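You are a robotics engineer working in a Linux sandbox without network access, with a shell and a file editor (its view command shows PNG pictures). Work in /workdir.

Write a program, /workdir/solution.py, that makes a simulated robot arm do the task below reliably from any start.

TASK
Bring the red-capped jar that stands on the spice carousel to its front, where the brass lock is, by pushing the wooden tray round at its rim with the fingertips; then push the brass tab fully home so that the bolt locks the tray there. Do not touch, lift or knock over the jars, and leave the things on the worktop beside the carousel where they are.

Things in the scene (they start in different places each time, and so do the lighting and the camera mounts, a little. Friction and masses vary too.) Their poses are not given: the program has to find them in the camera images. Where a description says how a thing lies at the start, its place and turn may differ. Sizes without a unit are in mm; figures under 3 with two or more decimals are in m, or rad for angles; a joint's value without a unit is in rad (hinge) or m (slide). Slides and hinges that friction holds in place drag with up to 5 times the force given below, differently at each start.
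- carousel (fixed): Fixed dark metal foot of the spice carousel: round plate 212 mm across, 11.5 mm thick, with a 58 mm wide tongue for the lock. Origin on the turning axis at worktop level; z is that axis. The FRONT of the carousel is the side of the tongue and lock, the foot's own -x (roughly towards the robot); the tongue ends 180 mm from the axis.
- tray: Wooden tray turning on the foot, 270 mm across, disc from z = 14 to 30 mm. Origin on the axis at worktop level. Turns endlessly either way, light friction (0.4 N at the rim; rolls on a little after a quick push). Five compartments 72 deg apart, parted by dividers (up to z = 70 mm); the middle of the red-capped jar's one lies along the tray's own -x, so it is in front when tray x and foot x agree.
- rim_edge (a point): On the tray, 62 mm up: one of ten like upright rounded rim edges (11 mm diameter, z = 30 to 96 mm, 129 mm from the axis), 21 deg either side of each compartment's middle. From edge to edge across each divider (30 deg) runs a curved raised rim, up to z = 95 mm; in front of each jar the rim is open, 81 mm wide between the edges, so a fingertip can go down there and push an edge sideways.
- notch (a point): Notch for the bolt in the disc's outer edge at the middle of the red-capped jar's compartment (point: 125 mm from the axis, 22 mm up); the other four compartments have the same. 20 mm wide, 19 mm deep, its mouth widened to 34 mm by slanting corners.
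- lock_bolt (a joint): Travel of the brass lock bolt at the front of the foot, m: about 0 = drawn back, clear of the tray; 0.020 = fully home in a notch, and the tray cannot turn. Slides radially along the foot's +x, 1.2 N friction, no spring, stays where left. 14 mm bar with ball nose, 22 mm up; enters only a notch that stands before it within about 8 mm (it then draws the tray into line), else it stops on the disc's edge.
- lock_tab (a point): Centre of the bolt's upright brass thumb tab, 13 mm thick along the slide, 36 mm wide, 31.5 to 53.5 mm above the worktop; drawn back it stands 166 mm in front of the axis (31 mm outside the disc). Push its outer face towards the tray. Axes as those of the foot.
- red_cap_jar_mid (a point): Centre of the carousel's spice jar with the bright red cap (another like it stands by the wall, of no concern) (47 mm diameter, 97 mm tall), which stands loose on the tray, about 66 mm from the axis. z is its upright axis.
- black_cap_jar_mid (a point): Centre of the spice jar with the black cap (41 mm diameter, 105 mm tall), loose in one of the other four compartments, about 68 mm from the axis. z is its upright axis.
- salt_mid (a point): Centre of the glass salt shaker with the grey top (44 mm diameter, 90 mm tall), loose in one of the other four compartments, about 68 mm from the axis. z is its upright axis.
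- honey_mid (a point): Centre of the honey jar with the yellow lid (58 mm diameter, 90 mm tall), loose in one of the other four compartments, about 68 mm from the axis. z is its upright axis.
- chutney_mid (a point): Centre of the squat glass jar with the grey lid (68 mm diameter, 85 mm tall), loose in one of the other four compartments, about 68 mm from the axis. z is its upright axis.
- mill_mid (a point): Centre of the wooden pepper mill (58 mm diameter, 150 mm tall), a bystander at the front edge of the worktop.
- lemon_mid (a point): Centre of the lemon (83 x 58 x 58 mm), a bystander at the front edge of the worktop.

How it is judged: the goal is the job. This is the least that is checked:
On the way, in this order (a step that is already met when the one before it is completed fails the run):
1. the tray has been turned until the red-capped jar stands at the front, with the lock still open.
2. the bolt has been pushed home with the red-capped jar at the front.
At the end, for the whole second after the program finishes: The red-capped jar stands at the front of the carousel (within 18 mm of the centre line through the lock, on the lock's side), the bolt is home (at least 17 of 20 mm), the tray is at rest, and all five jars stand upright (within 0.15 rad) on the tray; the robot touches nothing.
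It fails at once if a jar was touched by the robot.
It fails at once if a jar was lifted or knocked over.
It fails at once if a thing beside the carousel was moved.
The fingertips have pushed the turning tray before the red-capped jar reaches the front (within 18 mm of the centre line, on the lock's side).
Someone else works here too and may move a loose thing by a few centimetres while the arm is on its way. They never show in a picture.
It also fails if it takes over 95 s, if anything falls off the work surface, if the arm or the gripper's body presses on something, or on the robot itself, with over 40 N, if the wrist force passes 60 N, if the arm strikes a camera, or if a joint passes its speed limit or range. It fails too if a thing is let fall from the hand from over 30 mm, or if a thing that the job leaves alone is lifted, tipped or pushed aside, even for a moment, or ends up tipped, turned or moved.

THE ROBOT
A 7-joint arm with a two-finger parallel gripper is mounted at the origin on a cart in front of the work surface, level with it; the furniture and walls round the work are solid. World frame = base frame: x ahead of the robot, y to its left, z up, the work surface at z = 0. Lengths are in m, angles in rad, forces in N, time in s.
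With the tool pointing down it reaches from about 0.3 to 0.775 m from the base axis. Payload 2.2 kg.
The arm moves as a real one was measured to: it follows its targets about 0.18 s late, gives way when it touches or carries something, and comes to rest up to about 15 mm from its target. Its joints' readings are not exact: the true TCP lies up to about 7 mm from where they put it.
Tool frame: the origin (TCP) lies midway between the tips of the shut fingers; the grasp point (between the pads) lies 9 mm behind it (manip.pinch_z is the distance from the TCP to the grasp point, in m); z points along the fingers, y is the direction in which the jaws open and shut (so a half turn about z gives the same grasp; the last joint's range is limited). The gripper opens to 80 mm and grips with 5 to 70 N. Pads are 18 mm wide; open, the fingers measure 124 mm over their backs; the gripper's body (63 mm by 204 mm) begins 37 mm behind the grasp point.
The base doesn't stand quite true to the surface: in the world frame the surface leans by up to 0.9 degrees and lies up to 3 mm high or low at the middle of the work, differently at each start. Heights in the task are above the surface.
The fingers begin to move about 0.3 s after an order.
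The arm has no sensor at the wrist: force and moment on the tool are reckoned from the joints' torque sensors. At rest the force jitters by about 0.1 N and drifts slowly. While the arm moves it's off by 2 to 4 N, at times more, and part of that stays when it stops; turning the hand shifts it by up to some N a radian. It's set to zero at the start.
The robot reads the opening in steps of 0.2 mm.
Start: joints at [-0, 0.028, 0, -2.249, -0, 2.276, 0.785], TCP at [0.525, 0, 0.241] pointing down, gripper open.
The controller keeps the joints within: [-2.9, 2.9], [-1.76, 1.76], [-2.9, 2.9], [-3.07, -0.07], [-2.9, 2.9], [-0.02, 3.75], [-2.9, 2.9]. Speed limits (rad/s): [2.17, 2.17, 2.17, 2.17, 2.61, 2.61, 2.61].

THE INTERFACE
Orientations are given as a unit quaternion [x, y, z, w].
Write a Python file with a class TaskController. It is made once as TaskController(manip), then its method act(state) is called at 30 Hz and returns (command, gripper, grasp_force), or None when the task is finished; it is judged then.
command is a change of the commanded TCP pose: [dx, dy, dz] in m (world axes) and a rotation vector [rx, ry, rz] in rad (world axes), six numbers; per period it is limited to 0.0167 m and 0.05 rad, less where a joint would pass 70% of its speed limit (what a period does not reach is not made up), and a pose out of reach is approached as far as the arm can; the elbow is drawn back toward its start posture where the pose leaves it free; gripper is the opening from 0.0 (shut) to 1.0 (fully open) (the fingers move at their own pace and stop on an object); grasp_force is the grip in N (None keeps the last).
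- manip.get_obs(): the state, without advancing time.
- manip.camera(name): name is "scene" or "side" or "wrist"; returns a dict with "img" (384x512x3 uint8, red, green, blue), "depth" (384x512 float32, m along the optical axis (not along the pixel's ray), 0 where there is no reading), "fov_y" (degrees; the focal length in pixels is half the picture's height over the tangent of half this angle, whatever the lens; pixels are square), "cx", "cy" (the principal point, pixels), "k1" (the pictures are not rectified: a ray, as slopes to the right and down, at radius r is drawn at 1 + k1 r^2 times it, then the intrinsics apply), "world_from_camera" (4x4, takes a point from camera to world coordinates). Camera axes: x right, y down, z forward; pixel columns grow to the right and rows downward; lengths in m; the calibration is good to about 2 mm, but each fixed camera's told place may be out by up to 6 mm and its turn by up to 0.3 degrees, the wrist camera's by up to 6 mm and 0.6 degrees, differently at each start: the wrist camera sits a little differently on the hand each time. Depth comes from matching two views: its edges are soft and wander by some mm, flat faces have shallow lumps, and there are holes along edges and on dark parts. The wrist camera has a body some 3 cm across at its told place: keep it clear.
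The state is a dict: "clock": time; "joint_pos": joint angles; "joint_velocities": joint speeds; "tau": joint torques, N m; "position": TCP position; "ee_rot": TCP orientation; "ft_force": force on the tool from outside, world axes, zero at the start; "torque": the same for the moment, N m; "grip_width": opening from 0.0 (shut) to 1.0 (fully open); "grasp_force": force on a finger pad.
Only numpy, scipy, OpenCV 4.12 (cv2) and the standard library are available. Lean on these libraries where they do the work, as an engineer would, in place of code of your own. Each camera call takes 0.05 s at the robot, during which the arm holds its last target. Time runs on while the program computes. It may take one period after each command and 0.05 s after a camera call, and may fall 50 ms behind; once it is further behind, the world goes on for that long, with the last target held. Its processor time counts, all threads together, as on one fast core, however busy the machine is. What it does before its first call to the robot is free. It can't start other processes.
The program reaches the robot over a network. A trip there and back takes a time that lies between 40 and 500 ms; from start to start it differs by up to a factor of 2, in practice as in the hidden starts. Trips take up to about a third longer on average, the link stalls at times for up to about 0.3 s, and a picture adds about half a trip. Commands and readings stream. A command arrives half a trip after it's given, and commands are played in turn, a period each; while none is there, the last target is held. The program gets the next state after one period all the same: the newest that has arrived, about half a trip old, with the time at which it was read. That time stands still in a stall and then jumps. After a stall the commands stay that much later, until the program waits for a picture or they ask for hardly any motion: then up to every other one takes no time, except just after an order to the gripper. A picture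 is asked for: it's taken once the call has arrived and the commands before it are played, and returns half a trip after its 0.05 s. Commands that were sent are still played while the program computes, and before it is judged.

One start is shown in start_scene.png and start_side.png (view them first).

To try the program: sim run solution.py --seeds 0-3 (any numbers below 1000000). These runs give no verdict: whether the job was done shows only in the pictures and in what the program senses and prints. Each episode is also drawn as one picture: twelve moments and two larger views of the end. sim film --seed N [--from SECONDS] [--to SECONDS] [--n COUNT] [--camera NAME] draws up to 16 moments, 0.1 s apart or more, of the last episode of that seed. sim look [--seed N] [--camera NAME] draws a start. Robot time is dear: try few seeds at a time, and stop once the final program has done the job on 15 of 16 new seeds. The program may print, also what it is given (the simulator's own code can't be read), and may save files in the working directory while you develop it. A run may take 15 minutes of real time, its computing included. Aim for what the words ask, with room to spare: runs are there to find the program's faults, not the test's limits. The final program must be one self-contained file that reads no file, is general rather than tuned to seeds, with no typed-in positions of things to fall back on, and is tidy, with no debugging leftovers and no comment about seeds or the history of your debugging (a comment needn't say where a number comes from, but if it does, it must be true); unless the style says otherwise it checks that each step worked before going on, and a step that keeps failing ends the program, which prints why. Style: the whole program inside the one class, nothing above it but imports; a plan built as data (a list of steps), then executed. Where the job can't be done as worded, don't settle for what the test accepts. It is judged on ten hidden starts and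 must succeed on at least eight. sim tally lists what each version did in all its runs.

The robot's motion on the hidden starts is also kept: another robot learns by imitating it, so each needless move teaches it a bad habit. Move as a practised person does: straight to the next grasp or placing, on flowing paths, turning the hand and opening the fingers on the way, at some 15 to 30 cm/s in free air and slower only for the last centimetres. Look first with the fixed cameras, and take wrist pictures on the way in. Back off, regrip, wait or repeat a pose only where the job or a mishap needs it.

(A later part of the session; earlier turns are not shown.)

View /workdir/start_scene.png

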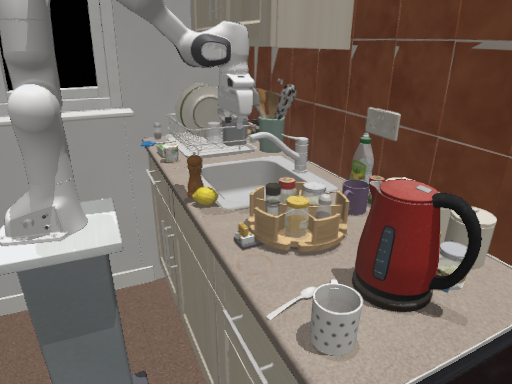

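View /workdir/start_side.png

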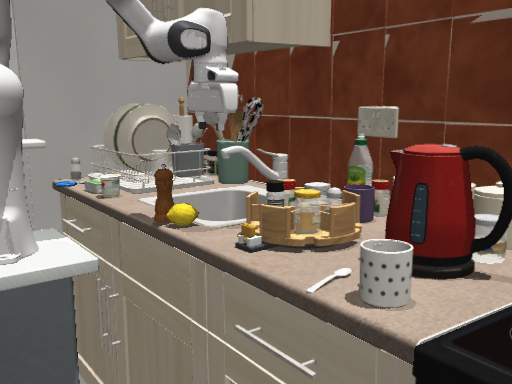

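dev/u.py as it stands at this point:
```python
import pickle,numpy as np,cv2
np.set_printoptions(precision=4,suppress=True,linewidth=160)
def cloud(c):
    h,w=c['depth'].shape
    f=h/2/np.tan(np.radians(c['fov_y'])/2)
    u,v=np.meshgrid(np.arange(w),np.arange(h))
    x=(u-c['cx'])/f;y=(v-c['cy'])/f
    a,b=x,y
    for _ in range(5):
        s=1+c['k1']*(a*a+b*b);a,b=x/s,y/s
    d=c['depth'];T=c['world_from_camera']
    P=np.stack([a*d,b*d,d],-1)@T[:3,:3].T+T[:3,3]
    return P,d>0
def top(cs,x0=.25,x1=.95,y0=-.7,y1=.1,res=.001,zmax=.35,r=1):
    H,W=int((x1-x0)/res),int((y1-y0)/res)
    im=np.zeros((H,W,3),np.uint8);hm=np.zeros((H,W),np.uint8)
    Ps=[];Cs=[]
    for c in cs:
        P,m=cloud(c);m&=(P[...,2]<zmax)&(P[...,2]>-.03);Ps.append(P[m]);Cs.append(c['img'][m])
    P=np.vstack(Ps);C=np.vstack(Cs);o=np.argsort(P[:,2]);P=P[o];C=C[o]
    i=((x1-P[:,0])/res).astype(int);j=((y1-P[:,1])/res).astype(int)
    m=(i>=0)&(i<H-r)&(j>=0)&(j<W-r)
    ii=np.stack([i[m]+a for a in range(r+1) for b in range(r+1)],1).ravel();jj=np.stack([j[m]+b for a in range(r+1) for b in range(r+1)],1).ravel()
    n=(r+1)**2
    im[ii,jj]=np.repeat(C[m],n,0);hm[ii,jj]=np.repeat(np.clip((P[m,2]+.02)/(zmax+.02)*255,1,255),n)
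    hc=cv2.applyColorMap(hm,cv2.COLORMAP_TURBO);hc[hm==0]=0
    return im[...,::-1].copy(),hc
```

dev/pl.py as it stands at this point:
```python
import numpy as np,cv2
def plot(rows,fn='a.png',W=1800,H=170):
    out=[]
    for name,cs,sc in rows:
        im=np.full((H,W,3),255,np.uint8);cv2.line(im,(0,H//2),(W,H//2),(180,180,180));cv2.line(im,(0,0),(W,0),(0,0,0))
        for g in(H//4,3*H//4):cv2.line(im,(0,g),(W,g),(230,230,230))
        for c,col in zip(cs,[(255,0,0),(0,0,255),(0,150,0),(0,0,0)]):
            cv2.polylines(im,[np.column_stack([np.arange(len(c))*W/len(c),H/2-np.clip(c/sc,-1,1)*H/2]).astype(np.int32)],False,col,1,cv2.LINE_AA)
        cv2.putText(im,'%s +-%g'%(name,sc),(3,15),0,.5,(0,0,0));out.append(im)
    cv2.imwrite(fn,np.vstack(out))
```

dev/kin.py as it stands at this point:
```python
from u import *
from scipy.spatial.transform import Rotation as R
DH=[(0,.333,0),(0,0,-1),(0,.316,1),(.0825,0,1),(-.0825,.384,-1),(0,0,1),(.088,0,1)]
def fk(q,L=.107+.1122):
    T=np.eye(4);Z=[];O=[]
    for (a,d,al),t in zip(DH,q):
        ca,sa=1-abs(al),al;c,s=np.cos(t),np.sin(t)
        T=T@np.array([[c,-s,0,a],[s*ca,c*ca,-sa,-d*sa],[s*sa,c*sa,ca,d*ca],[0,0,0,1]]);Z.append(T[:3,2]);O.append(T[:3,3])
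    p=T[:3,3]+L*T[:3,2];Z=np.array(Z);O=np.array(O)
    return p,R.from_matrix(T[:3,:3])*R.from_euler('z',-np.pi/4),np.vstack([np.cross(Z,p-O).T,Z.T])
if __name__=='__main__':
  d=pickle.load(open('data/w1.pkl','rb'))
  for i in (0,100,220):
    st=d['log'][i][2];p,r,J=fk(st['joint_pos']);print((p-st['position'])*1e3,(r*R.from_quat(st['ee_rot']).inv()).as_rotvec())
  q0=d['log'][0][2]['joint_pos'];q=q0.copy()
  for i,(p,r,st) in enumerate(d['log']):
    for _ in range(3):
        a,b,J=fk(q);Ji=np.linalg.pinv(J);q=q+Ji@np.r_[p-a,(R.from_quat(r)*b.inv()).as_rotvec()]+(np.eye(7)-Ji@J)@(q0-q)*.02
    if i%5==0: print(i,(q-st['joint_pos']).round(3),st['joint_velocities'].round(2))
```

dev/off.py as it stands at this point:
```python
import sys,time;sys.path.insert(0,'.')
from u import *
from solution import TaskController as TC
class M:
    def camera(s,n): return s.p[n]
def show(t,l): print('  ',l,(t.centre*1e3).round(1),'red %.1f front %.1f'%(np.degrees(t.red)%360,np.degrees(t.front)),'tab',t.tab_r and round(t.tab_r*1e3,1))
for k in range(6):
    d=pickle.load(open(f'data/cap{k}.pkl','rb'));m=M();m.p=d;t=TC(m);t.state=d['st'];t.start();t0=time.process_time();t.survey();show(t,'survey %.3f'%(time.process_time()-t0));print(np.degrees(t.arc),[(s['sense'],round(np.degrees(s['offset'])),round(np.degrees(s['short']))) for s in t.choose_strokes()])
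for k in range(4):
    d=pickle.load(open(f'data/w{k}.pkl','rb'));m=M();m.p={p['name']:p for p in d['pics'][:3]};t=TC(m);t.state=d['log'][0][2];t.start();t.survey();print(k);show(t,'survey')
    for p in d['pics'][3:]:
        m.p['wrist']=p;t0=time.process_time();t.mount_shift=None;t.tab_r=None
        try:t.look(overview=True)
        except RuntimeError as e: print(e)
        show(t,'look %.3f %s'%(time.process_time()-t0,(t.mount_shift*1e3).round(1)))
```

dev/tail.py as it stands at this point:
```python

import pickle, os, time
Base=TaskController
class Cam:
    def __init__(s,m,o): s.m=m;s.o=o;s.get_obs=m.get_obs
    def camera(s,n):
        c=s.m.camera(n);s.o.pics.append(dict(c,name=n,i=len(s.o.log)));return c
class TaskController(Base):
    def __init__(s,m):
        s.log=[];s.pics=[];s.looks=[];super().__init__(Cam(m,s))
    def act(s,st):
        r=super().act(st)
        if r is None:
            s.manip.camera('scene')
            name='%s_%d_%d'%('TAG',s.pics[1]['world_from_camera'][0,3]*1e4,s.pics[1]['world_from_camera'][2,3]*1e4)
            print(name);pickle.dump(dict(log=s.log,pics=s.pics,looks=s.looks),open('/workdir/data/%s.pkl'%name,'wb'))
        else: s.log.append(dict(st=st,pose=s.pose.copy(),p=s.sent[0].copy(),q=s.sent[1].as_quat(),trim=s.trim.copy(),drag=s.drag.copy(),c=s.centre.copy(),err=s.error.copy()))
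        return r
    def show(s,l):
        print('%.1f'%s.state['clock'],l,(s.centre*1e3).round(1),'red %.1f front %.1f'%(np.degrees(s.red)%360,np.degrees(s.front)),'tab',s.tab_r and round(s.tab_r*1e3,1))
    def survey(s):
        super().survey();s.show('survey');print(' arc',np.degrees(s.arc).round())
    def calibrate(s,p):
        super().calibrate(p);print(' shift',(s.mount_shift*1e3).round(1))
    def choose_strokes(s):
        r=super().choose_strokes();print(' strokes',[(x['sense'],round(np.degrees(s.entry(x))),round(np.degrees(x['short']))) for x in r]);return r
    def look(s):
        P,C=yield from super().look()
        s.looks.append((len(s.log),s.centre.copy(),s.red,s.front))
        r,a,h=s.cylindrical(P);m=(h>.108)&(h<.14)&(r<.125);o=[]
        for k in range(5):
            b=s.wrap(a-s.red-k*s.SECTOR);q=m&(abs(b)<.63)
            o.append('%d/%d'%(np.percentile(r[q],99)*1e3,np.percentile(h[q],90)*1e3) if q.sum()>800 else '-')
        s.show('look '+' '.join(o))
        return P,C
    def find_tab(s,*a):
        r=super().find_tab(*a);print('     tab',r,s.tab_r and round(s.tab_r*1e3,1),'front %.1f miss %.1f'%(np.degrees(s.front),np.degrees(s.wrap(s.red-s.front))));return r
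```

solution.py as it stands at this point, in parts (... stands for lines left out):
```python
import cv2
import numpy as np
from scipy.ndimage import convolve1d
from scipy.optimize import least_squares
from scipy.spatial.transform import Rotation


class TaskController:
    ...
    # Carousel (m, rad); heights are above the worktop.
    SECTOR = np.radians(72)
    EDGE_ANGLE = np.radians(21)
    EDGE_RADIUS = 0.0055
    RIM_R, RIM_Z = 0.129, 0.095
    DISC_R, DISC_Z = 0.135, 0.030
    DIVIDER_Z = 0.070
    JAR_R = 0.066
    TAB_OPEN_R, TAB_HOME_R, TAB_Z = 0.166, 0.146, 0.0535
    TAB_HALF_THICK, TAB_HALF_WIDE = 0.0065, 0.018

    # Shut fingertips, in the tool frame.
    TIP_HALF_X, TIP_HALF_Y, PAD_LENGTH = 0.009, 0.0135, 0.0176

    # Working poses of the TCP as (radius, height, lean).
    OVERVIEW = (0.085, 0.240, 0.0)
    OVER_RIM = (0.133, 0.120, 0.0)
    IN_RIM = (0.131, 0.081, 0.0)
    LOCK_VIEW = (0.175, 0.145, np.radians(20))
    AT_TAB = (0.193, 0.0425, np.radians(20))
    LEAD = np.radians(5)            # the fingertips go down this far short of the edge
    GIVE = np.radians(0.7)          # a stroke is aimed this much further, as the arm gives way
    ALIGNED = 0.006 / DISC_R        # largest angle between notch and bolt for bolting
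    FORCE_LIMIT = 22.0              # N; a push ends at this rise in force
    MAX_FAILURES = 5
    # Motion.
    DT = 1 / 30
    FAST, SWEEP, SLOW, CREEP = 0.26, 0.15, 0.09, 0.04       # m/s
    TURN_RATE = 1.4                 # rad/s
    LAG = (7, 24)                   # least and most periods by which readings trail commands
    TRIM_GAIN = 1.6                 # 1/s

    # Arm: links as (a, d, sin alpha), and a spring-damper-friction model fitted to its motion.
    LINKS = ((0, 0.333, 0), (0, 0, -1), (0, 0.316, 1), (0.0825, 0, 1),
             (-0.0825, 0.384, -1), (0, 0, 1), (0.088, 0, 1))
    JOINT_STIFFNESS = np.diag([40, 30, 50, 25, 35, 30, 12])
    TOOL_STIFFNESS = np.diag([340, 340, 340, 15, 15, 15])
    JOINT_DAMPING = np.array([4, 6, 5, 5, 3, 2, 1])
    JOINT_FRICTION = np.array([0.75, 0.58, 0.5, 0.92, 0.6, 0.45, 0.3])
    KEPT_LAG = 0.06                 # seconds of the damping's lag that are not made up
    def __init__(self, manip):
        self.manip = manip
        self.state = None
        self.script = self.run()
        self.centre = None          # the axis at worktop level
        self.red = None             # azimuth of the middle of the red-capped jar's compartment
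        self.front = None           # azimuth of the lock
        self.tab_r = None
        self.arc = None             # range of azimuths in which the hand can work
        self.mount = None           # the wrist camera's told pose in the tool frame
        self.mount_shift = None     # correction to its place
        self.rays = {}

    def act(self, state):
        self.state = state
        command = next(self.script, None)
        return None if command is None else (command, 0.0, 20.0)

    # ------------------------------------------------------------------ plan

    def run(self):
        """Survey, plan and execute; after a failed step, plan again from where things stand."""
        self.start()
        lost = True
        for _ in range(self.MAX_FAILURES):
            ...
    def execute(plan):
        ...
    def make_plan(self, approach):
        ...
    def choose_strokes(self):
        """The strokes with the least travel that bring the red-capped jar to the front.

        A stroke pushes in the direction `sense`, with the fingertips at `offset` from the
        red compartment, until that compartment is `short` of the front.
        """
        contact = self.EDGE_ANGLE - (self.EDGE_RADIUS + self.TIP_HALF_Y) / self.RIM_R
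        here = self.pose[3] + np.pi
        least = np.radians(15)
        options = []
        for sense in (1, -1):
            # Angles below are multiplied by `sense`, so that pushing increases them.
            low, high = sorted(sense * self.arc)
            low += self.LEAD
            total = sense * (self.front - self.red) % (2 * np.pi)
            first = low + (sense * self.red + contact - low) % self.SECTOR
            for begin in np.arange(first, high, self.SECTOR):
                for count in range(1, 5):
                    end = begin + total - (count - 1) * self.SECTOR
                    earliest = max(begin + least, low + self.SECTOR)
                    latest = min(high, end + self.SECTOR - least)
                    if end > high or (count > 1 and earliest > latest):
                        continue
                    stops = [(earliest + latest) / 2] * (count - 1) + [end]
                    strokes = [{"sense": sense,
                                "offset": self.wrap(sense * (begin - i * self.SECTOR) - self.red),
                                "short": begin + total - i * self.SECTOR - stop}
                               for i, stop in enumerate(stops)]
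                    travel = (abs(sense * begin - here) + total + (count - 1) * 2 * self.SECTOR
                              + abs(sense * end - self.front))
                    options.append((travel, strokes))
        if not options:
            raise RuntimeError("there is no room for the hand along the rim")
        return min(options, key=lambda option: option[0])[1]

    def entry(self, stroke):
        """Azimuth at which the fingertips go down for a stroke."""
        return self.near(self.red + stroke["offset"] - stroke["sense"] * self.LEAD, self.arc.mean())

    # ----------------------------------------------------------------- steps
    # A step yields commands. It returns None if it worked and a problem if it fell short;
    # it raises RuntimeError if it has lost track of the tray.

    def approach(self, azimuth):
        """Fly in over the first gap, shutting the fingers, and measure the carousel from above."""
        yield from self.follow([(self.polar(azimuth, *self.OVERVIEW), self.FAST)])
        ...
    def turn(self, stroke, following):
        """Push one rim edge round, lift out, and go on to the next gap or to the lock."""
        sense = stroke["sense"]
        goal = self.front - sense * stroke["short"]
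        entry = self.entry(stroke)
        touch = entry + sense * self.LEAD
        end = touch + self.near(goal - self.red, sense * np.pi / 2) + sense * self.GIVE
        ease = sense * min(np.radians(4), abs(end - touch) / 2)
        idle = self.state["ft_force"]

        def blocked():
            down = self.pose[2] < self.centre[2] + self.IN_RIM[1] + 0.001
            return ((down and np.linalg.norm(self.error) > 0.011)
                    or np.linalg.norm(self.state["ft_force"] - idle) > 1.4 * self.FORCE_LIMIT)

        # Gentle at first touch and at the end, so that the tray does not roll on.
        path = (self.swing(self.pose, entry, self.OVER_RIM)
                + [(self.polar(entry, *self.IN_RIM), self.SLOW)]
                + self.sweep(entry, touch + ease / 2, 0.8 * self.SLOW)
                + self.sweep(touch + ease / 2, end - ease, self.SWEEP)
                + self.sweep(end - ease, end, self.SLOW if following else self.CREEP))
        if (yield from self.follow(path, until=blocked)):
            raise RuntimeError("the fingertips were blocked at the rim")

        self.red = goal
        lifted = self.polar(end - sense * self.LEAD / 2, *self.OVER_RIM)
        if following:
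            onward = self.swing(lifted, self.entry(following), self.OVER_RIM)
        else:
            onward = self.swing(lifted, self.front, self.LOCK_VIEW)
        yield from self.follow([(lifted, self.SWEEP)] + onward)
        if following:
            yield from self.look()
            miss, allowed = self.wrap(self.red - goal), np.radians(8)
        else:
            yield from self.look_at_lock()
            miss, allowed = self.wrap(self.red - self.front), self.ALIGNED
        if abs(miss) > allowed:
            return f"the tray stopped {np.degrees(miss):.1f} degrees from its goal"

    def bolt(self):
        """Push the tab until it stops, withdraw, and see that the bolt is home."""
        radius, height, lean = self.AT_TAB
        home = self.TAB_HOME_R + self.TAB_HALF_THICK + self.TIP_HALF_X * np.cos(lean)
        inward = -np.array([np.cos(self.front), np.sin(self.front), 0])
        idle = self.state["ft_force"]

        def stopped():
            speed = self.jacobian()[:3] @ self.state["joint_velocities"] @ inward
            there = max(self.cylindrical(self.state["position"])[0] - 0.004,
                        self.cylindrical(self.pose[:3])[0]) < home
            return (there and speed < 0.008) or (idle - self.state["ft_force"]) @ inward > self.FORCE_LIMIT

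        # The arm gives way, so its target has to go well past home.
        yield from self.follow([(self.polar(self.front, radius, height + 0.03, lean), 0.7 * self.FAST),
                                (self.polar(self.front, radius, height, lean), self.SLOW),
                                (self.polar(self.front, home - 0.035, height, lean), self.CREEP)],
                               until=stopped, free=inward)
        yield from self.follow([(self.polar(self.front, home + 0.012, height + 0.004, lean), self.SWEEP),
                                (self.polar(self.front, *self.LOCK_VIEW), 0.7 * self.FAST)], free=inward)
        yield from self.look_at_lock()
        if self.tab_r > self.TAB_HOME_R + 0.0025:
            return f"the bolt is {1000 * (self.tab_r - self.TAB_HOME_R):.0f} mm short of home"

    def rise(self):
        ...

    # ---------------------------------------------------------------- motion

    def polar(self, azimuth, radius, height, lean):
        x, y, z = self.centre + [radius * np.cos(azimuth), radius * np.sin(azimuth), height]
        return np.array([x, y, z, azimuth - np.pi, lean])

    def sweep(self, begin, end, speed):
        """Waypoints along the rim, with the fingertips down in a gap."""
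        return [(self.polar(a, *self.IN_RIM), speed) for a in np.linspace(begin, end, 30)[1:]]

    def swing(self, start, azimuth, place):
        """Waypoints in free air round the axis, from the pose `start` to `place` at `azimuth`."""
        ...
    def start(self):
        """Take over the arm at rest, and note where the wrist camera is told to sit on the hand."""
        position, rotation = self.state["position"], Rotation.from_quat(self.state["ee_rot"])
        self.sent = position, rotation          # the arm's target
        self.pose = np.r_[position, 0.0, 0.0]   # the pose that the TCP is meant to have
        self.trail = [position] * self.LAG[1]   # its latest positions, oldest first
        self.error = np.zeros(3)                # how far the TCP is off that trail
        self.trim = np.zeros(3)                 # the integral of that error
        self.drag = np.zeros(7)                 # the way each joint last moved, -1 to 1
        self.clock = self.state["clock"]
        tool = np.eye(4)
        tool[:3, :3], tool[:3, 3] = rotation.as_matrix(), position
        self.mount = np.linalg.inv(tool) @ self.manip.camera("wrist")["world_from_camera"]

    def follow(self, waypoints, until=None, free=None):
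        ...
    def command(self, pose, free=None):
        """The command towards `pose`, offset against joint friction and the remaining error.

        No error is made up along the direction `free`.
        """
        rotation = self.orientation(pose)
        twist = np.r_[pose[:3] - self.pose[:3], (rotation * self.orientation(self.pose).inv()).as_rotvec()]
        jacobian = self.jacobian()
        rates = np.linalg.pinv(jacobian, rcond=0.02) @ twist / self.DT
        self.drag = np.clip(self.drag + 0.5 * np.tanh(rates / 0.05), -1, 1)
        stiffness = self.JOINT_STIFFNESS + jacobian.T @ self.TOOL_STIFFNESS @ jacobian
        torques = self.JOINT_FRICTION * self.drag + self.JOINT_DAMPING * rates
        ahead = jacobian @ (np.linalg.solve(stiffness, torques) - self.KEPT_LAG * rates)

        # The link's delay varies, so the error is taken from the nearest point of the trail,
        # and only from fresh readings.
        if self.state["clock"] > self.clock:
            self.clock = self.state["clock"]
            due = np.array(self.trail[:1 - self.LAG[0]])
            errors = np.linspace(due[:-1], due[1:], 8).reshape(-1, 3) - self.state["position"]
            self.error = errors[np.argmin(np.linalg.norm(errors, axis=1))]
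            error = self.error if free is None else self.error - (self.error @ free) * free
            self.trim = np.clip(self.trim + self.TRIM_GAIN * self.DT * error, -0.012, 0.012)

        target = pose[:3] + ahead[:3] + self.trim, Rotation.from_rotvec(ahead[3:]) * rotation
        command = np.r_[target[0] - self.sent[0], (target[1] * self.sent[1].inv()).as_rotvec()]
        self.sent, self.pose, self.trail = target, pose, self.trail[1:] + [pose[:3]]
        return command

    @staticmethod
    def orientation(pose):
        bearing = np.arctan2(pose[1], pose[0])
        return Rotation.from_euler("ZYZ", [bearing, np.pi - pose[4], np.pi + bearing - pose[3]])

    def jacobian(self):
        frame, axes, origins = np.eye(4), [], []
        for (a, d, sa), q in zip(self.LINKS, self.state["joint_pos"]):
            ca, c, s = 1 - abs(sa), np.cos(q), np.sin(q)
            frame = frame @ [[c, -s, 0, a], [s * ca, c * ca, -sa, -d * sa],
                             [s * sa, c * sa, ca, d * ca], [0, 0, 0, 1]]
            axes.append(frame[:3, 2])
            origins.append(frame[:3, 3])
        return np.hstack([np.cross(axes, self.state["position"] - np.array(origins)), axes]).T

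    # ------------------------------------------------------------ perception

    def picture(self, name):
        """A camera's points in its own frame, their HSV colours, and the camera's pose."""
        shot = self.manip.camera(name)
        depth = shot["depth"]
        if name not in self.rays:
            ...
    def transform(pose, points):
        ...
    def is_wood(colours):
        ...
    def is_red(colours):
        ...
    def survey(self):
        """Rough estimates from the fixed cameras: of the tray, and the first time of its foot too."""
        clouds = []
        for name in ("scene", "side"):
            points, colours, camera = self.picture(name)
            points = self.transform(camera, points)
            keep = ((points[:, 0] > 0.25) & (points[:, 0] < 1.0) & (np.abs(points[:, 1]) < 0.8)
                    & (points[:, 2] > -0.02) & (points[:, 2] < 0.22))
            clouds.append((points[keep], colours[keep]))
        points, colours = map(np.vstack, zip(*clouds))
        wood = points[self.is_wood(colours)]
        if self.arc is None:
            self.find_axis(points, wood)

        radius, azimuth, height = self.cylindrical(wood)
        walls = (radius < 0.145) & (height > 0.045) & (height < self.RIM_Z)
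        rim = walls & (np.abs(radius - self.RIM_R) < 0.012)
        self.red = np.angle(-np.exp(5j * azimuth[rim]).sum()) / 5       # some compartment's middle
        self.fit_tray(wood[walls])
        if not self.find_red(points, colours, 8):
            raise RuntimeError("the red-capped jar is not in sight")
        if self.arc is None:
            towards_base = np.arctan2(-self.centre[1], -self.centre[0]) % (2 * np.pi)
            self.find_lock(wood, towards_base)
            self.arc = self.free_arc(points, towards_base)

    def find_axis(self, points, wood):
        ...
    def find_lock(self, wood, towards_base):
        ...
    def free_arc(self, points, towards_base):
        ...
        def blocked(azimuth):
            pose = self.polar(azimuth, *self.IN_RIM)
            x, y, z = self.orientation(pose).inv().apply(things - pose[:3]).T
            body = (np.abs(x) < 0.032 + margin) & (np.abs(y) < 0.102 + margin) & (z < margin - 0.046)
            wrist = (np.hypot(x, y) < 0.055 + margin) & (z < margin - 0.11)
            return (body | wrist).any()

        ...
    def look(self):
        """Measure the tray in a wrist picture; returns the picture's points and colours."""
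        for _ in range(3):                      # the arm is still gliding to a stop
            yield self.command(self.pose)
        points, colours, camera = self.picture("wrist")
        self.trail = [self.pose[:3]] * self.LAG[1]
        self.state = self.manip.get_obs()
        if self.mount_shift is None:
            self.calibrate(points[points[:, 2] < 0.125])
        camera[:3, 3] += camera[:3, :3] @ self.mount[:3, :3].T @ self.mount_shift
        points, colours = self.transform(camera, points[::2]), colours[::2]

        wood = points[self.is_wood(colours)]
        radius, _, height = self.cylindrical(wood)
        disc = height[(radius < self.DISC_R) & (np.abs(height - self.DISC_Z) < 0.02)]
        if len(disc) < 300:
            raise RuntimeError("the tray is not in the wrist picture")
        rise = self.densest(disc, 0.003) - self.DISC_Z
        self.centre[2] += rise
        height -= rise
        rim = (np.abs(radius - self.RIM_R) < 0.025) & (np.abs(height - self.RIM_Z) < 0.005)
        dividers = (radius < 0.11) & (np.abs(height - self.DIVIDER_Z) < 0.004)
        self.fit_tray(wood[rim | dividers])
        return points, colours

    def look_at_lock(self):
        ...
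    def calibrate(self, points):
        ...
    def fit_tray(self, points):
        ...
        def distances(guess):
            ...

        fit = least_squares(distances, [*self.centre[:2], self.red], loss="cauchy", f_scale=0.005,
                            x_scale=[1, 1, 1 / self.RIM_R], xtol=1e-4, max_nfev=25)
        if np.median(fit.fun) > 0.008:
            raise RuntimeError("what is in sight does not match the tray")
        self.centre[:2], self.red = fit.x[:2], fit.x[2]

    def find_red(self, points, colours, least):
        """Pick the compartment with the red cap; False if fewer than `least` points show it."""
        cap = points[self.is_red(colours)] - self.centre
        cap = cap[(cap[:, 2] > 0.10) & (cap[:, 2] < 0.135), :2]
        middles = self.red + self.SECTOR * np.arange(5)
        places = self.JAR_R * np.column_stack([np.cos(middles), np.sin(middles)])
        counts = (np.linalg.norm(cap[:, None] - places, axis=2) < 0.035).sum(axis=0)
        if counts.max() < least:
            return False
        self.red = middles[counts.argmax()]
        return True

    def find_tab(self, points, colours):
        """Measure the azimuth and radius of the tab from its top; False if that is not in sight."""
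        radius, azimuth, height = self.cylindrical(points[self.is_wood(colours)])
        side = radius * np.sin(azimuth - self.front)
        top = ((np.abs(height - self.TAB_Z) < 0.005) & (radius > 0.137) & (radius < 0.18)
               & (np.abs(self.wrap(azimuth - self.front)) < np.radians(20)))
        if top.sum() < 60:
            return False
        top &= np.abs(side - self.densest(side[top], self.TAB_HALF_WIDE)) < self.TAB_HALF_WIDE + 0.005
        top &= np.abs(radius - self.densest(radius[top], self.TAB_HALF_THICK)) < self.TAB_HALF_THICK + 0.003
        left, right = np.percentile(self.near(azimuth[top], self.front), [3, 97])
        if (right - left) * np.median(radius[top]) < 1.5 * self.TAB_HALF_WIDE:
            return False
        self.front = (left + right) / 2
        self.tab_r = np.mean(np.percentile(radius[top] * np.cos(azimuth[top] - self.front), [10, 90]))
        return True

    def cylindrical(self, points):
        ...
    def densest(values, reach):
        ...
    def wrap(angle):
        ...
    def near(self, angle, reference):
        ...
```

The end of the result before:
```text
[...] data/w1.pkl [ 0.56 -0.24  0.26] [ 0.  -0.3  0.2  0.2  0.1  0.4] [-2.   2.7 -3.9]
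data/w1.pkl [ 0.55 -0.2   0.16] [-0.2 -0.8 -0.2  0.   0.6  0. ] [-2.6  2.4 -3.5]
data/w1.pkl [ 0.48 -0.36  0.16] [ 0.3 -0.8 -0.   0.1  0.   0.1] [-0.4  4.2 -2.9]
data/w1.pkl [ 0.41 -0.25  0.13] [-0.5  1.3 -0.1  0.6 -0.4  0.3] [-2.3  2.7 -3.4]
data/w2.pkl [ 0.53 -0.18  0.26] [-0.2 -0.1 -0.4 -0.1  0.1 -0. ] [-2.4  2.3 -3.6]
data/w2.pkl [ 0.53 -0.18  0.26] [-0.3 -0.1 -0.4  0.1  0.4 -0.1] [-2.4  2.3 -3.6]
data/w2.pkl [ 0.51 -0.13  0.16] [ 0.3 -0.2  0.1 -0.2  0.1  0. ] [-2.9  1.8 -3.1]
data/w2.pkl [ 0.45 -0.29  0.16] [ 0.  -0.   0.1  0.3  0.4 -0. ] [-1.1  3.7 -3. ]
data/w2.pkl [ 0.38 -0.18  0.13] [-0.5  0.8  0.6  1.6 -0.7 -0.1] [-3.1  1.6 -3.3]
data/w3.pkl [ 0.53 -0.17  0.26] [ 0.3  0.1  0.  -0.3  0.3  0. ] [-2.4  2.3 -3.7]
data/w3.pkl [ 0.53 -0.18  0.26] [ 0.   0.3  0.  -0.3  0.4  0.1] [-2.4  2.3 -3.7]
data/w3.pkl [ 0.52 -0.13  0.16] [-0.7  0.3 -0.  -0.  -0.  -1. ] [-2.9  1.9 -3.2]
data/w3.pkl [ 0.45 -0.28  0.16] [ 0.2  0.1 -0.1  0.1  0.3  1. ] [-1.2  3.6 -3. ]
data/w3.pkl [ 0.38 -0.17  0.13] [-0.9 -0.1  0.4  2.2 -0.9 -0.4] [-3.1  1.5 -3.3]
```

```bash
cd /workdir; cat > dev/jars.py <<'E'
import sys;sys.path.insert(0,'.')
from u import *
from solution import TaskController as TC
class M:
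    def camera(s,n): return s.p[n]
    def get_obs(s): return s.st
for f in sys.argv[1:]:
    d=pickle.load(open(f,'rb'));print(f)
    m=M();m.p={p['name']:p for p in d['pics'][:3]};t=TC(m);m.st=t.state=d['log'][0]['st'];t.start();t.survey()
    for n,p in enumerate([p for p in d['pics'][3:] if p['name']=='wrist'][:5]):
        t.red=d['looks'][n][2];m.p['wrist']=p;m.st=d['log'][min(p['i']+1,len(d['log'])-1)]['st'];g=t.look()
        try:
            while 1: next(g)
        except StopIteration as e: P,C=e.value
        r,a,h=t.cylindrical(P);o=[]
        for k in range(5):
            b=t.wrap(a-t.red-k*t.SECTOR);q=(h>.108)&(h<.14)&(r<.125)&(abs(b)<.63)
            if q.sum()<500:o.append('-');continue
            top=np.percentile(h[q],80);q&=h>top-.003;X=np.c_[r*np.cos(b),r*np.sin(b)][q]*1e3
            lo,hi=np.percentile(X,[1,99],axis=0);o.append('[h%.0f x%.1f..%.1f y%.1f..%.1f]'%(top*1e3,lo[0],hi[0],lo[1],hi[1]))
        print(' ',*o)
E
python dev/jars.py data/C_1366* data/C_1454* data/C_1539*
cat > dev/rad.py <<'E'
import sys
from u import *
from pl import plot
rows=[]
for f in sys.argv[1:]:
    L=pickle.load(open(f,'rb'))['log'][:300];c=np.array([l['c'] for l in L]);A=np.array([l.get('pos',l['st']['position']) for l in L])-c;Rf=np.array([l['pose'][:3] for l in L])-c
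    m=(A[:,2]<.096)&(np.hypot(*A[:,:2].T)<.145)
    rows.append((f,[(np.hypot(*A[:,:2].T)*1e3-np.median(np.hypot(*Rf[m,:2].T))*1e3)*m,(A[:,2]-np.median(Rf[m,2]))*1e3*m,np.linalg.norm([l['err'] for l in L],axis=1)*1e3],8))
plot(rows,W=1200,H=140)
E
python dev/rad.py data/C_*
```

View /workdir/a.png

```text
data/C_1366_4400.pkl
  [h128 x56.8..97.1 y-33.7..5.8] - - [h119 x42.2..92.0 y-21.3..28.3] [h135 x72.3..107.6 y-24.5..9.2]
  [h127 x74.3..101.1 y-32.9..7.5] - - - -
  [h127 x58.6..98.5 y-31.8..6.7] [h117 x38.7..95.1 y-29.6..25.9] - - [h135 x71.0..107.1 y-22.3..12.1]
  [h127 x70.7..100.9 y-33.0..7.2] - - - -
  [h127 x58.7..98.8 y-32.0..6.3] [h117 x39.3..95.7 y-29.0..26.2] - - [h135 x71.1..107.2 y-22.2..13.0]
data/C_1454_4286.pkl
  [h128 x70.3..110.1 y-32.8..5.7] [h117 x42.5..99.2 y-27.8..24.1] - - [h118 x55.3..78.5 y-15.5..7.3]
  [h127 x80.3..113.0 y-32.3..7.8] - - - -
  [h128 x70.9..110.8 y-32.9..6.3] [h117 x42.9..99.3 y-28.1..28.4] - - [h118 x55.4..78.8 y-14.9..8.9]
  [h127 x71.9..112.8 y-32.5..7.0] - - - -
  [h128 x71.3..110.8 y-31.9..6.2] [h117 x42.8..98.9 y-27.7..27.9] - - [h118 x55.6..78.9 y-14.8..8.6]
data/C_1539_4727.pkl
  [h129 x57.9..97.8 y-22.7..15.0] [h116 x37.5..93.5 y-29.1..27.1] - - [h135 x49.7..83.9 y-17.6..16.0]
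  [h128 x74.0..101.0 y-24.1..16.4] - - - -
  [h128 x58.4..98.7 y-22.7..16.4] [h117 x37.9..95.1 y-29.5..26.3] - - [h135 x49.9..85.3 y-16.0..18.3]
  [h128 x61.1..101.1 y-23.1..16.2] - - - -
  [h128 x58.7..98.9 y-23.1..16.1] [h117 x37.7..94.2 y-29.7..27.0] - - [h135 x50.1..86.0 y-16.6..17.7]
```

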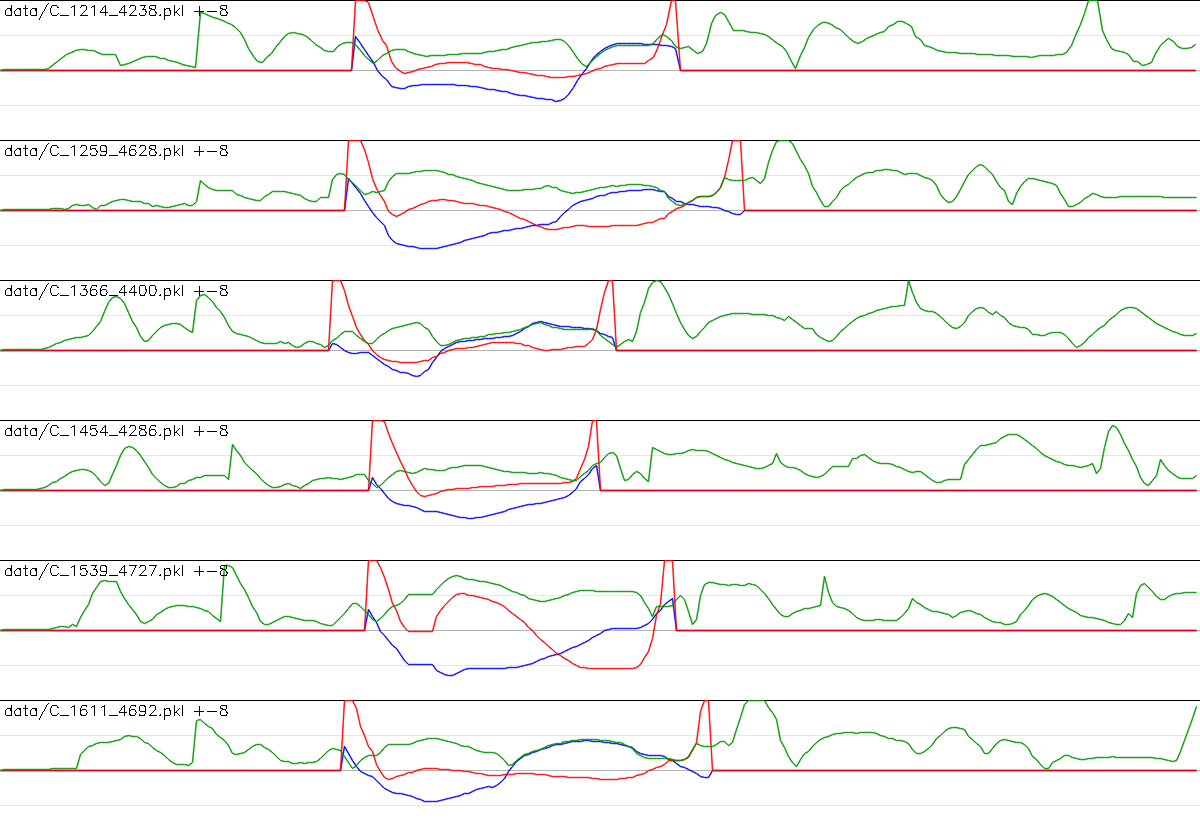

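```bash
cd /workdir; cat > dev/reg.py <<'E'
import sys,glob;sys.path.insert(0,'.')
from kin import *
from solution import TaskController as TC
from scipy.ndimage import uniform_filter1d as uf
A=[];Y=[];G=[]
for g,f in enumerate(sys.argv[1:]):
    d=pickle.load(open(f,'rb'));L=d['log'];pics=[p['i'] for p in d['pics']]
    P=np.array([l['pose'] for l in L]);ck=np.array([l['st']['clock'] for l in L]);trim=uf(np.array([l['trim'] for l in L]),5,axis=0);drag=uf(np.array([l['drag'] for l in L]),3,axis=0)
    for i in range(30,min(len(L)-12,330)):
        if any(-14<i-p<6 for p in pics) or np.diff(ck[i-20:i+11]).max()>.12 and not any(0<i-p<25 for p in pics): continue
        v=(P[i+1,:3]-P[i-1,:3])*15;acc=(P[i+3,:3]+P[i-3,:3]-2*P[i,:3])*100
        if np.linalg.norm(v)<.06 or P[i,2]<.07 or np.linalg.norm(acc)>.35: continue
        st=L[i+10]['st'];J=fk(st['joint_pos'])[2]
        rates=np.linalg.pinv(J,rcond=.02)@np.r_[v,(TC.orientation(P[i+1])*TC.orientation(P[i-1]).inv()).as_rotvec()*15]
        C=J[:3]@np.linalg.inv(TC.JOINT_STIFFNESS+J.T@TC.TOOL_STIFFNESS@J)
        pos=L[i+10].get('pos',st['position'])
        W=np.linspace(P[i-6:i+6,:3],P[i-5:i+7,:3],10).reshape(-1,3);e=pos-W;e=e[np.argmin((e**2).sum(1))]-trim[i]
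        u=v/np.linalg.norm(v);N=np.eye(3)-np.outer(u,u)
        A.append(N@np.hstack([C*drag[i],C*rates]));Y.append(-N@e);G+=[g]*3
A=np.vstack(A)*1e3;Y=np.hstack(Y)*1e3;G=np.array(G);lam=np.diag([1/.3]*7+[1/1.]*7)*5
def fit(m): return np.linalg.lstsq(np.vstack([A[m],lam]),np.r_[Y[m],np.zeros(14)],rcond=None)[0]
x=fit(G>=0);print(len(Y),Y.std(),(Y-A@x).std(),'\n',TC.JOINT_FRICTION+x[:7],TC.JOINT_DAMPING+x[7:])
for g in np.unique(G): m=G==g;print(g,Y[m].std().round(2),(Y-A@fit(~m))[m].std().round(2),fit(m).round(2))
E
python dev/reg.py data/[BC]_*
```

```text
2889 1.684560817246362 1.2496190307538146 
 [0.2618 0.9287 0.3713 1.2237 0.7968 0.6147 0.3188] [ 5.704   4.3175  3.4078  4.4953  3.2408  3.1743 -0.0267]
0 2.08 1.07 [-0.36  0.15 -0.05  0.38  0.05 -0.01  0.05  1.   -0.25 -1.3   0.23  0.03  0.35  0.17]
1 1.82 1.56 [-0.29  0.19 -0.44  0.07  0.02  0.01  0.31  0.14 -1.51 -0.14  0.49  0.17  1.   -0.32]
2 1.52 1.14 [-0.07  0.24 -0.22  0.24 -0.08  0.03  0.   -0.06 -1.38  0.01  0.04 -0.01  0.65 -0.41]
3 1.94 1.34 [ 0.03  0.11 -0.16  0.36 -0.02  0.07  0.01  0.77 -0.37 -0.98  0.46 -0.02  0.57 -0.7 ]
4 1.75 1.18 [-0.08  0.07 -0.11  0.25  0.01  0.1  -0.12  0.76 -1.25 -0.75  0.09 -0.02  0.44 -0.93]
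5 1.36 1.39 [-0.07  0.2   0.22  0.07  0.04  0.02 -0.05  0.08 -0.78  0.13 -0.27  0.07  0.61 -0.29]
6 1.63 1.47 [-0.42  0.01  0.24 -0.03  0.12  0.02 -0.36 -0.03 -0.35  0.08 -0.11  0.11  0.4  -0.35]
7 1.35 1.37 [-0.15  0.05 -0.07  0.13  0.11  0.08 -0.1   0.43  0.14 -0.4  -0.31 -0.01  0.3   0.  ]
8 1.72 1.16 [-0.1   0.13 -0.21  0.23  0.04  0.07 -0.11  0.47 -1.12 -0.34  0.   -0.02  0.8  -0.69]
```

```bash
cd /workdir; python - <<'E'
s=open('solution.py').read()
def between(a,b,new):
    global s
    i=s.index(a);j=s.index(b,i);s=s[:i]+new+s[j:]
def rep(a,b,n=1):
    global s
    assert s.count(a)==n,(a,s.count(a))
    s=s.replace(a,b)
rep("import cv2\n","from itertools import combinations\n\nimport cv2\n")
rep("    JAR_R = 0.066\n","")
between("    # Shut fingertips","    LEAD =",'''    # The hand: its shut fingertips, and its body, which begins BODY_UP above the TCP.
    TIP_HALF_X, TIP_HALF_Y, PAD_LENGTH = 0.009, 0.0135, 0.0176
    BODY_HALF_X, BODY_HALF_Y, BODY_UP = 0.0315, 0.102, 0.046

    # Working poses of the TCP as (radius, height, lean).
    OVERVIEW = (0.085, 0.240, 0.0)
    OVER_RIM = (0.140, 0.120, 0.0)
    IN_RIM = (0.131, 0.082, 0.0)
    IN_RIM_MOST = (0.135, 0.087)    # furthest out and up that still has a hold on a rim edge
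    LOCK_VIEW = (0.175, 0.145, np.radians(22))
    AT_TAB = (0.193, 0.0425, np.radians(25))
''')
between("    # Arm: links","    KEPT_LAG",'''    # Arm: links as (a, d, sin alpha); the joints' reading errors, fitted to wrist pictures;
    # and a spring-damper-friction model fitted to its motion.
    LINKS = ((0, 0.333, 0), (0, 0, -1), (0, 0.316, 1), (0.0825, 0, 1),
             (-0.0825, 0.384, -1), (0, 0, 1), (0.088, 0, 1))
    JOINT_OFFSETS = np.array([-0.0023, 0.0027, 0.0044, -0.0015, 0.0189, -0.0095, -0.0085])
    JOINT_STIFFNESS = np.diag([40, 30, 50, 25, 35, 30, 12])
    TOOL_STIFFNESS = np.diag([340, 340, 340, 15, 15, 15])
    JOINT_DAMPING = np.array([4.8, 4.9, 4.2, 4.7, 3.0, 2.8, 0.7])
    JOINT_FRICTION = np.array([0.55, 0.8, 0.42, 1.18, 0.7, 0.56, 0.3])
''')
between("        self.state = None","    # ------------------------------------------------------------------ plan",'''        self.script = self.run()
        self.centre = None          # the axis at worktop level
        self.red = None             # azimuth of the middle of the red-capped jar's compartment
        self.front = None           # azimuth of the lock
        self.tab_r = None           # radius of the tab's middle
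        self.arc = None             # range of azimuths in which the hand can work
        self.shunned = set()        # compartments, counted from the red one, too tight for the hand
        self.jars = None            # points on the jars' tops in the last wrist picture
        self.mount_shift = None     # correction to the wrist camera's place on the hand
        self.rays = {}

    def act(self, state):
        self.read(state)
        command = next(self.script, None)
        return None if command is None else (command, 0.0, 20.0)

''')
between("        options = []\n","        if not options:",'''        options = []
        for sense in (1, -1):
            # Angles here are multiplied by `sense`, so that pushing increases them.
            low, high = sorted(sense * self.arc)
            low += self.LEAD
            total = sense * (self.front - self.red) % (2 * np.pi)
            foremost = high - (high - sense * self.red - contact) % self.SECTOR
            edges = [edge for edge in np.arange(foremost, low - total, -self.SECTOR)
                     if self.compartment(sense * edge) not in self.shunned]
            for count in (1, 2, 3):
                for chosen in map(np.array, combinations(edges, count)):
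                    # Each edge is within the arc for part of the turn; hand over where two are.
                    earliest = np.maximum(low - chosen[1:], least)
                    latest = np.minimum(high - chosen[:-1], total - least)
                    stops = np.r_[(earliest + latest) / 2, total]
                    if (chosen[0] < low or chosen[-1] + total > high
                            or (earliest > latest).any() or (np.diff(stops) < least).any()):
                        continue
                    travel = (abs(sense * chosen[0] - here) + total + chosen[0] - chosen[-1]
                              + count * self.SECTOR + abs(sense * (chosen[-1] + total) - self.front))
                    options.append((travel, [
                        {"sense": sense, "offset": self.wrap(sense * edge - self.red), "short": total - stop}
                        for edge, stop in zip(chosen, stops)]))
''')
rep('''    # ----------------------------------------------------------------- steps''','''    def compartment(self, azimuth):
        """Number of the compartment at `azimuth`, counted anticlockwise from the red one."""
        return np.round((azimuth - self.red) / self.SECTOR).astype(int) % 5

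    def place_in_gap(self, azimuth):
        """The (radius, height, lean) for the gap at `azimuth` that clears its jar; None if none does."""
        radius, height, lean = self.IN_RIM
        jar_r, jar_azimuth, jar_z = self.cylindrical(self.jars)
        jar = self.compartment(jar_azimuth) == self.compartment(azimuth)
        if jar.sum() < 100:
            return (*self.IN_RIM_MOST, lean)
        reach, top = np.percentile(jar_r[jar], 99), np.percentile(jar_z[jar], 80)
        radius = np.clip(reach + self.TIP_HALF_X + 0.014, radius, self.IN_RIM_MOST[0])
        if reach > radius - self.BODY_HALF_X - 0.010:
            level = top - self.BODY_UP          # the TCP's height at which the body meets the jar
            if level > self.IN_RIM_MOST[1] - 0.002:
                return None
            height = np.clip(level + 0.006, height, self.IN_RIM_MOST[1])
        return radius, height, lean

    # ----------------------------------------------------------------- steps''')
rep('''        touch = entry + sense * self.LEAD
''','''        place = self.place_in_gap(entry)
        if place is None:
            self.shunned.add(self.compartment(entry))
            return "the jar in this gap leaves no room for the hand"
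        touch = entry + sense * self.LEAD
''')
rep("self.centre[2] + self.IN_RIM[1] + 0.001","self.centre[2] + place[1] + 0.001")
between("                + [(self.polar(entry, *self.IN_RIM)","        if (yield from",'''                + [(self.polar(entry, *place), self.SLOW)]
                + self.sweep(entry, touch + ease / 2, place, 0.8 * self.SLOW)
                + self.sweep(touch + ease / 2, end - ease, place, self.SWEEP)
                + self.sweep(end - ease, end, place, self.SLOW if following else self.CREEP))
''')
rep("def sweep(self, begin, end, speed)","def sweep(self, begin, end, place, speed)")
rep("(self.polar(a, *self.IN_RIM), speed)","(self.polar(a, *place), speed)")
between("        def stopped():","                                (self.polar(self.front, radius, height, lean)",'''        def stopped():
            if self.pose[2] > self.centre[2] + height + 0.001:
                return False
            speed = self.jacobian[:3] @ self.state["joint_velocities"] @ inward
            return ((self.cylindrical(self.position)[0] < home + 0.004 and speed < 0.015)
                    or (idle - self.state["ft_force"]) @ inward > self.FORCE_LIMIT)

        # The arm gives way, so its target has to go well past home.
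        above = self.swing(self.pose, self.front, self.LOCK_VIEW)
        yield from self.follow([*above,
                                (self.polar(self.front, radius, height + 0.03, lean), 0.7 * self.FAST),
''')
rep("self.pose = np.r_[position, 0.0, 0.0]   # the pose that the TCP is meant to have","self.pose = np.r_[self.position, 0, 0]  # the pose that the TCP is meant to have")
rep("self.trail = [position] * self.LAG[1]   # its latest positions, oldest first","self.trail = [self.position] * self.LAG[1]      # its latest positions, oldest first")
rep("        jacobian = self.jacobian()\n","        jacobian = self.jacobian\n")
rep("- self.KEPT_LAG * rates)","- self.KEPT_LAG * rates - self.JOINT_OFFSETS)")
rep('.reshape(-1, 3) - self.state["position"]','.reshape(-1, 3) - self.position')
between("    def jacobian(self):","    # ------------------------------------------------------------ perception",'''    def read(self, state):
        """Take in a state: the arm's Jacobian, and the TCP's position freed of the joints' errors."""
        frame, axes, origins = np.eye(4), [], []
        for (a, d, sa), q in zip(self.LINKS, state["joint_pos"]):
            ca, c, s = 1 - abs(sa), np.cos(q), np.sin(q)
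            frame = frame @ [[c, -s, 0, a], [s * ca, c * ca, -sa, -d * sa],
                             [s * sa, c * sa, ca, d * ca], [0, 0, 0, 1]]
            axes.append(frame[:3, 2])
            origins.append(frame[:3, 3])
        self.state = state
        self.jacobian = np.hstack([np.cross(axes, state["position"] - np.array(origins)), axes]).T
        self.position = state["position"] + self.jacobian[:3] @ self.JOINT_OFFSETS

''')
rep("        self.state = self.manip.get_obs()\n","        self.read(self.manip.get_obs())\n")
rep('''        camera[:3, 3] += camera[:3, :3] @ self.mount[:3, :3].T @ self.mount_shift
''','''        camera[:3, 3] += camera[:3, :3] @ self.mount[:3, :3].T @ self.mount_shift - self.state["position"]
        camera[:3] = Rotation.from_rotvec(self.jacobian[3:] @ self.JOINT_OFFSETS).as_matrix() @ camera[:3]
        camera[:3, 3] += self.position
''')
rep('''        self.fit_tray(wood[rim | dividers])
''','''        self.fit_tray(wood[rim | dividers])
        radius, _, height = self.cylindrical(points)
        self.jars = points[(radius < self.RIM_R - 0.006) & (height > 0.108) & (height < 0.142)]
''')
between("    def find_red(","    def find_tab(",'''    def count_caps(self, points):
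        """How many of `points` lie at the tall jars' caps, for each compartment."""
        radius, azimuth, height = self.cylindrical(points)
        caps = (radius > 0.03) & (radius < 0.12) & (height > 0.105) & (height < 0.142)
        return np.bincount(self.compartment(azimuth[caps]), minlength=5)

    def find_red(self, points, colours, least):
        """Pick the compartment with the red cap; False if fewer than `least` points show it."""
        counts = self.count_caps(points[self.is_red(colours)])
        if counts.max() < least:
            return False
        self.red += self.SECTOR * counts.argmax()
        self.shunned = {(number - counts.argmax()) % 5 for number in self.shunned}
        return True

''')
rep('''            raise RuntimeError("the red-capped jar is not in sight")
''','''            raise RuntimeError("the red-capped jar is not in sight")
        # The black-capped jar is the one that reaches higher than the hand's body can pass.
        black = self.count_caps(points[colours[:, 2] < 50])[1:]
        self.shunned = {1 + black.argmax()} if black.max() >= 8 else set()
''')
rep("(np.abs(x) < 0.032 + margin) & (np.abs(y) < 0.102 + margin) & (z < margin - 0.046)","((np.abs(x) < self.BODY_HALF_X + margin) & (np.abs(y) < self.BODY_HALF_Y + margin)\n                    & (z < margin - self.BODY_UP))")
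open('solution.py','w').write(s)
t=open('dev/tail.py').read()
t=t.replace("err=s.error.copy()","err=s.error.copy(),pos=s.position").replace("print(' arc',np.degrees(s.arc).round())","print(' arc',np.degrees(s.arc).round(),'shun',s.shunned)")
t+='''    def place_in_gap(s,a):
        r=super().place_in_gap(a);print('     gap',s.compartment(a),r and np.round(r,4));return r
'''
open('dev/tail.py','w').write(t)
E
cat > dev/off.py <<'E'
import sys,glob,time;sys.path.insert(0,'.')
from u import *
from solution import TaskController as TC
class T(TC):
    def count_caps(s,p): r=super().count_caps(p);s.o.append(r);return r
class M:
    def camera(s,n): return s.p[n]
    def get_obs(s): return s.st
for f in sorted(glob.glob(sys.argv[1])):
    d=pickle.load(open(f,'rb'))
    m=M();m.p={p['name']:p for p in d['pics'][:3]};t=T(m);t.o=[];t.read(d['log'][0]['st']);t.start();t.survey();t0=time.process_time();S=t.choose_strokes()
    print(f,'red',t.o[0],'black',t.o[1],[(s['sense'],round(np.degrees(s['offset'])),round(np.degrees(s['short']))) for s in S],'%.3f'%(time.process_time()-t0))
    for n,p in enumerate([p for p in d['pics'][3:] if p['name']=='wrist'][:3]):
        t.red=d['looks'][n][2];m.p['wrist']=p;m.st=d['log'][min(p['i']+1,len(d['log'])-1)]['st'];g=t.look()
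        try:
            while 1: next(g)
        except StopIteration as e: P,C=e.value
        t.find_red(P,C,400);tab=t.find_tab(P,C)
        print('    ',(t.centre*1e3).round(1),t.o[-1],tab,round(np.degrees(t.front),1),[None if x is None else (int(x[0]*1e3),int(x[1]*1e3)) for x in[t.place_in_gap(t.red+k*t.SECTOR) for k in range(5)]])
# planner coverage
from collections import Counter
for arc in((72,238),(72,225)):
  c=Counter();t.arc=np.radians(arc);t.pose[3]=0
  for fr in(145,165,190):
    for r in range(5,356,3):
        for b in(1,2,3,4):
            t.front=np.radians(fr);t.red=np.radians(fr+r);t.shunned={b}
            try:S=t.choose_strokes();tot=np.degrees(S[0]['sense']*(t.front-t.red))%360;c[len(S),'long' if tot>200 else '']+=1
            except RuntimeError:c['none']+=1
  print(arc,c)
E
OMP_NUM_THREADS=1 python dev/off.py 'data/[BC]_*'
```

```text
data/B_1326_4369.pkl red [  0   0   0 238   0] black [  0   0   0 133   0] [(-1, -13, 0)] 0.002
     [ 562.8 -256.4   -1.4] [874   0   0   0   0] True 154.3 [(135, 87), (131, 82), (135, 87), (135, 87), (131, 82)]
     [ 561.4 -257.2   -1.7] [578   0   0   0   0] True 154.0 [(135, 87), (135, 87), (135, 87), (135, 87), (131, 82)]
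     [ 561.4 -256.8   -1.6] [809   0   0   0   0] True 154.0 [(135, 87), (135, 87), (135, 87), (135, 87), (131, 82)]
data/B_1385_4347.pkl red [131   0   0   0  17] black [  5   0   0   0 122] [(1, 85, 0)] 0.002
     [ 548.2 -330.1    3.4] [643   0   0   0   0] True 151.1 [(132, 87), (131, 82), (131, 82), (135, 87), (135, 87)]
     [ 546.7 -329.5    2.4] [1563    0    0    0    0] True 151.7 [(134, 87), (131, 82), (135, 87), (135, 87), (135, 87)]
     [ 546.7 -329.8    2.3] [1646    0    0    0    0] True 151.8 [(134, 87), (135, 87), (135, 87), (135, 87), (135, 87)]
data/B_1601_4477.pkl red [207   0   0   0   0] black [  0 145   0   0   0] [(-1, -157, 90), (-1, -85, 0)] 0.001
     [ 556.3 -250.1   -1.3] [0 0 0 0 0] True 183.9 [(135, 87), (135, 87), (131, 82), (131, 82), (131, 82)]
     [ 557.2 -250.4    0. ] [0 0 0 0 0] True 184.2 [(135, 87), (135, 87), (135, 87), (131, 82), (131, 82)]
     [ 556.6 -249.9   -0.3] [473   0   0   0   0] True 183.6 [(131, 87), (135, 87), (135, 87), (135, 87), (135, 87)]
data/C_1214_4238.pkl red [  0 177   5   0   0] black [0 0 0 0 0] [(1, 85, 0)] 0.002
     [ 555.1 -285.7    0.4] [1110    0    0    0   37] True 158.6 [(131, 87), (131, 82), (131, 82), (135, 87), None]
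     [ 554.5 -285.5   -0.8] [1290    0    0    0    0] True 158.9 [(131, 87), (131, 82), (135, 87), (135, 87), (135, 87)]
     [ 554.5 -285.3   -0.7] [1399    0    0    0    0] True 159.0 [(131, 87), (131, 82), (135, 87), (135, 87), (135, 87)]
data/C_1259_4628.pkl red [  0   0   0   0 166] black [ 0  0 49  0  0] [(-1, -85, 0)] 0.001
     [ 577.9 -243.4   -0. ] [366   0   0   0   0] True 178.1 [(131, 82), (135, 87), (135, 87), (131, 82), (131, 82)]
     [ 576.4 -243.7    0.2] [1150    0    0    0    0] True 178.0 [(131, 87), (135, 87), (135, 87), (135, 87), (135, 87)]
     [ 576.4 -244.7    0.2] [876   0   0   0   0] True 177.7 [(131, 87), (135, 87), (135, 87), (135, 87), (135, 87)]
data/C_1366_4400.pkl red [  0   0   0   0 319] black [  0   0   0   0 245] [(-1, -157, 62), (-1, -13, 0)] 0.001
     [ 585.  -313.8   -2.8] [693   0   0   0  16] True 170.7 [(131, 87), (135, 87), (135, 87), (131, 82), None]
     [ 584.7 -313.4   -3.8] [819   0   0   0   0] True 171.1 [(131, 87), (135, 87), (135, 87), (135, 87), (135, 87)]
     [ 584.8 -313.5   -2.7] [951   0   0   0  42] True 170.8 [(131, 87), (131, 82), (135, 87), (135, 87), None]
data/C_1454_4286.pkl red [  0   0   0 327   0] black [  0   0 189   0   0] [(-1, -13, 0)] 0.002
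     [ 553.7 -339.9   -3.4] [466   0   0   0   0] True 160.7 [(135, 87), (131, 82), (135, 87), (135, 87), (131, 82)]
     [ 552.8 -339.5   -2.6] [670   0   0   0   0] True 160.5 [(135, 87), (135, 87), (135, 87), (135, 87), (135, 87)]
     [ 553.3 -340.3   -3. ] [728   0   0   0   0] True 160.5 [(135, 87), (131, 82), (135, 87), (135, 87), (131, 82)]
data/C_1539_4727.pkl red [  0   0   0 282   0] black [  0   0   0   0 118] [(-1, -13, 0)] 0.001
     [ 564.6 -301.3    4.1] [652   0   0   0  29] True 154.9 [(131, 87), (131, 82), (135, 87), (135, 87), (131, 82)]
     [ 565.8 -302.4    4.2] [795   0   0   0   0] True 154.4 [(131, 87), (135, 87), (135, 87), (135, 87), (135, 87)]
     [ 566.2 -302.2    3.8] [648   0   0   0  36] True 154.5 [(131, 87), (131, 82), (135, 87), (135, 87), (131, 82)]
data/C_1611_4692.pkl red [  3   0   0   0 244] black [ 7 74  0  0  0] [(-1, -85, 0)] 0.001
     [ 593.8 -258.8    2.3] [783   0   0   0   0] True 164.3 [(131, 86), (135, 87), (131, 82), (131, 82), (131, 82)]
     [ 593.9 -258.2    2.3] [1268    0    0    0    0] True 164.1 [(131, 87), (135, 87), (135, 87), (135, 87), (135, 87)]
     [ 593.8 -258.8    2.2] [1166    0    0    0    0] True 164.0 [(131, 87), (135, 87), (135, 87), (135, 87), (135, 87)]
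(72, 238) Counter({(1, ''): 904, (2, ''): 487, (2, 'long'): 13})
(72, 225) Counter({(1, ''): 780, (2, ''): 579, (2, 'long'): 29, (3, 'long'): 16})
```

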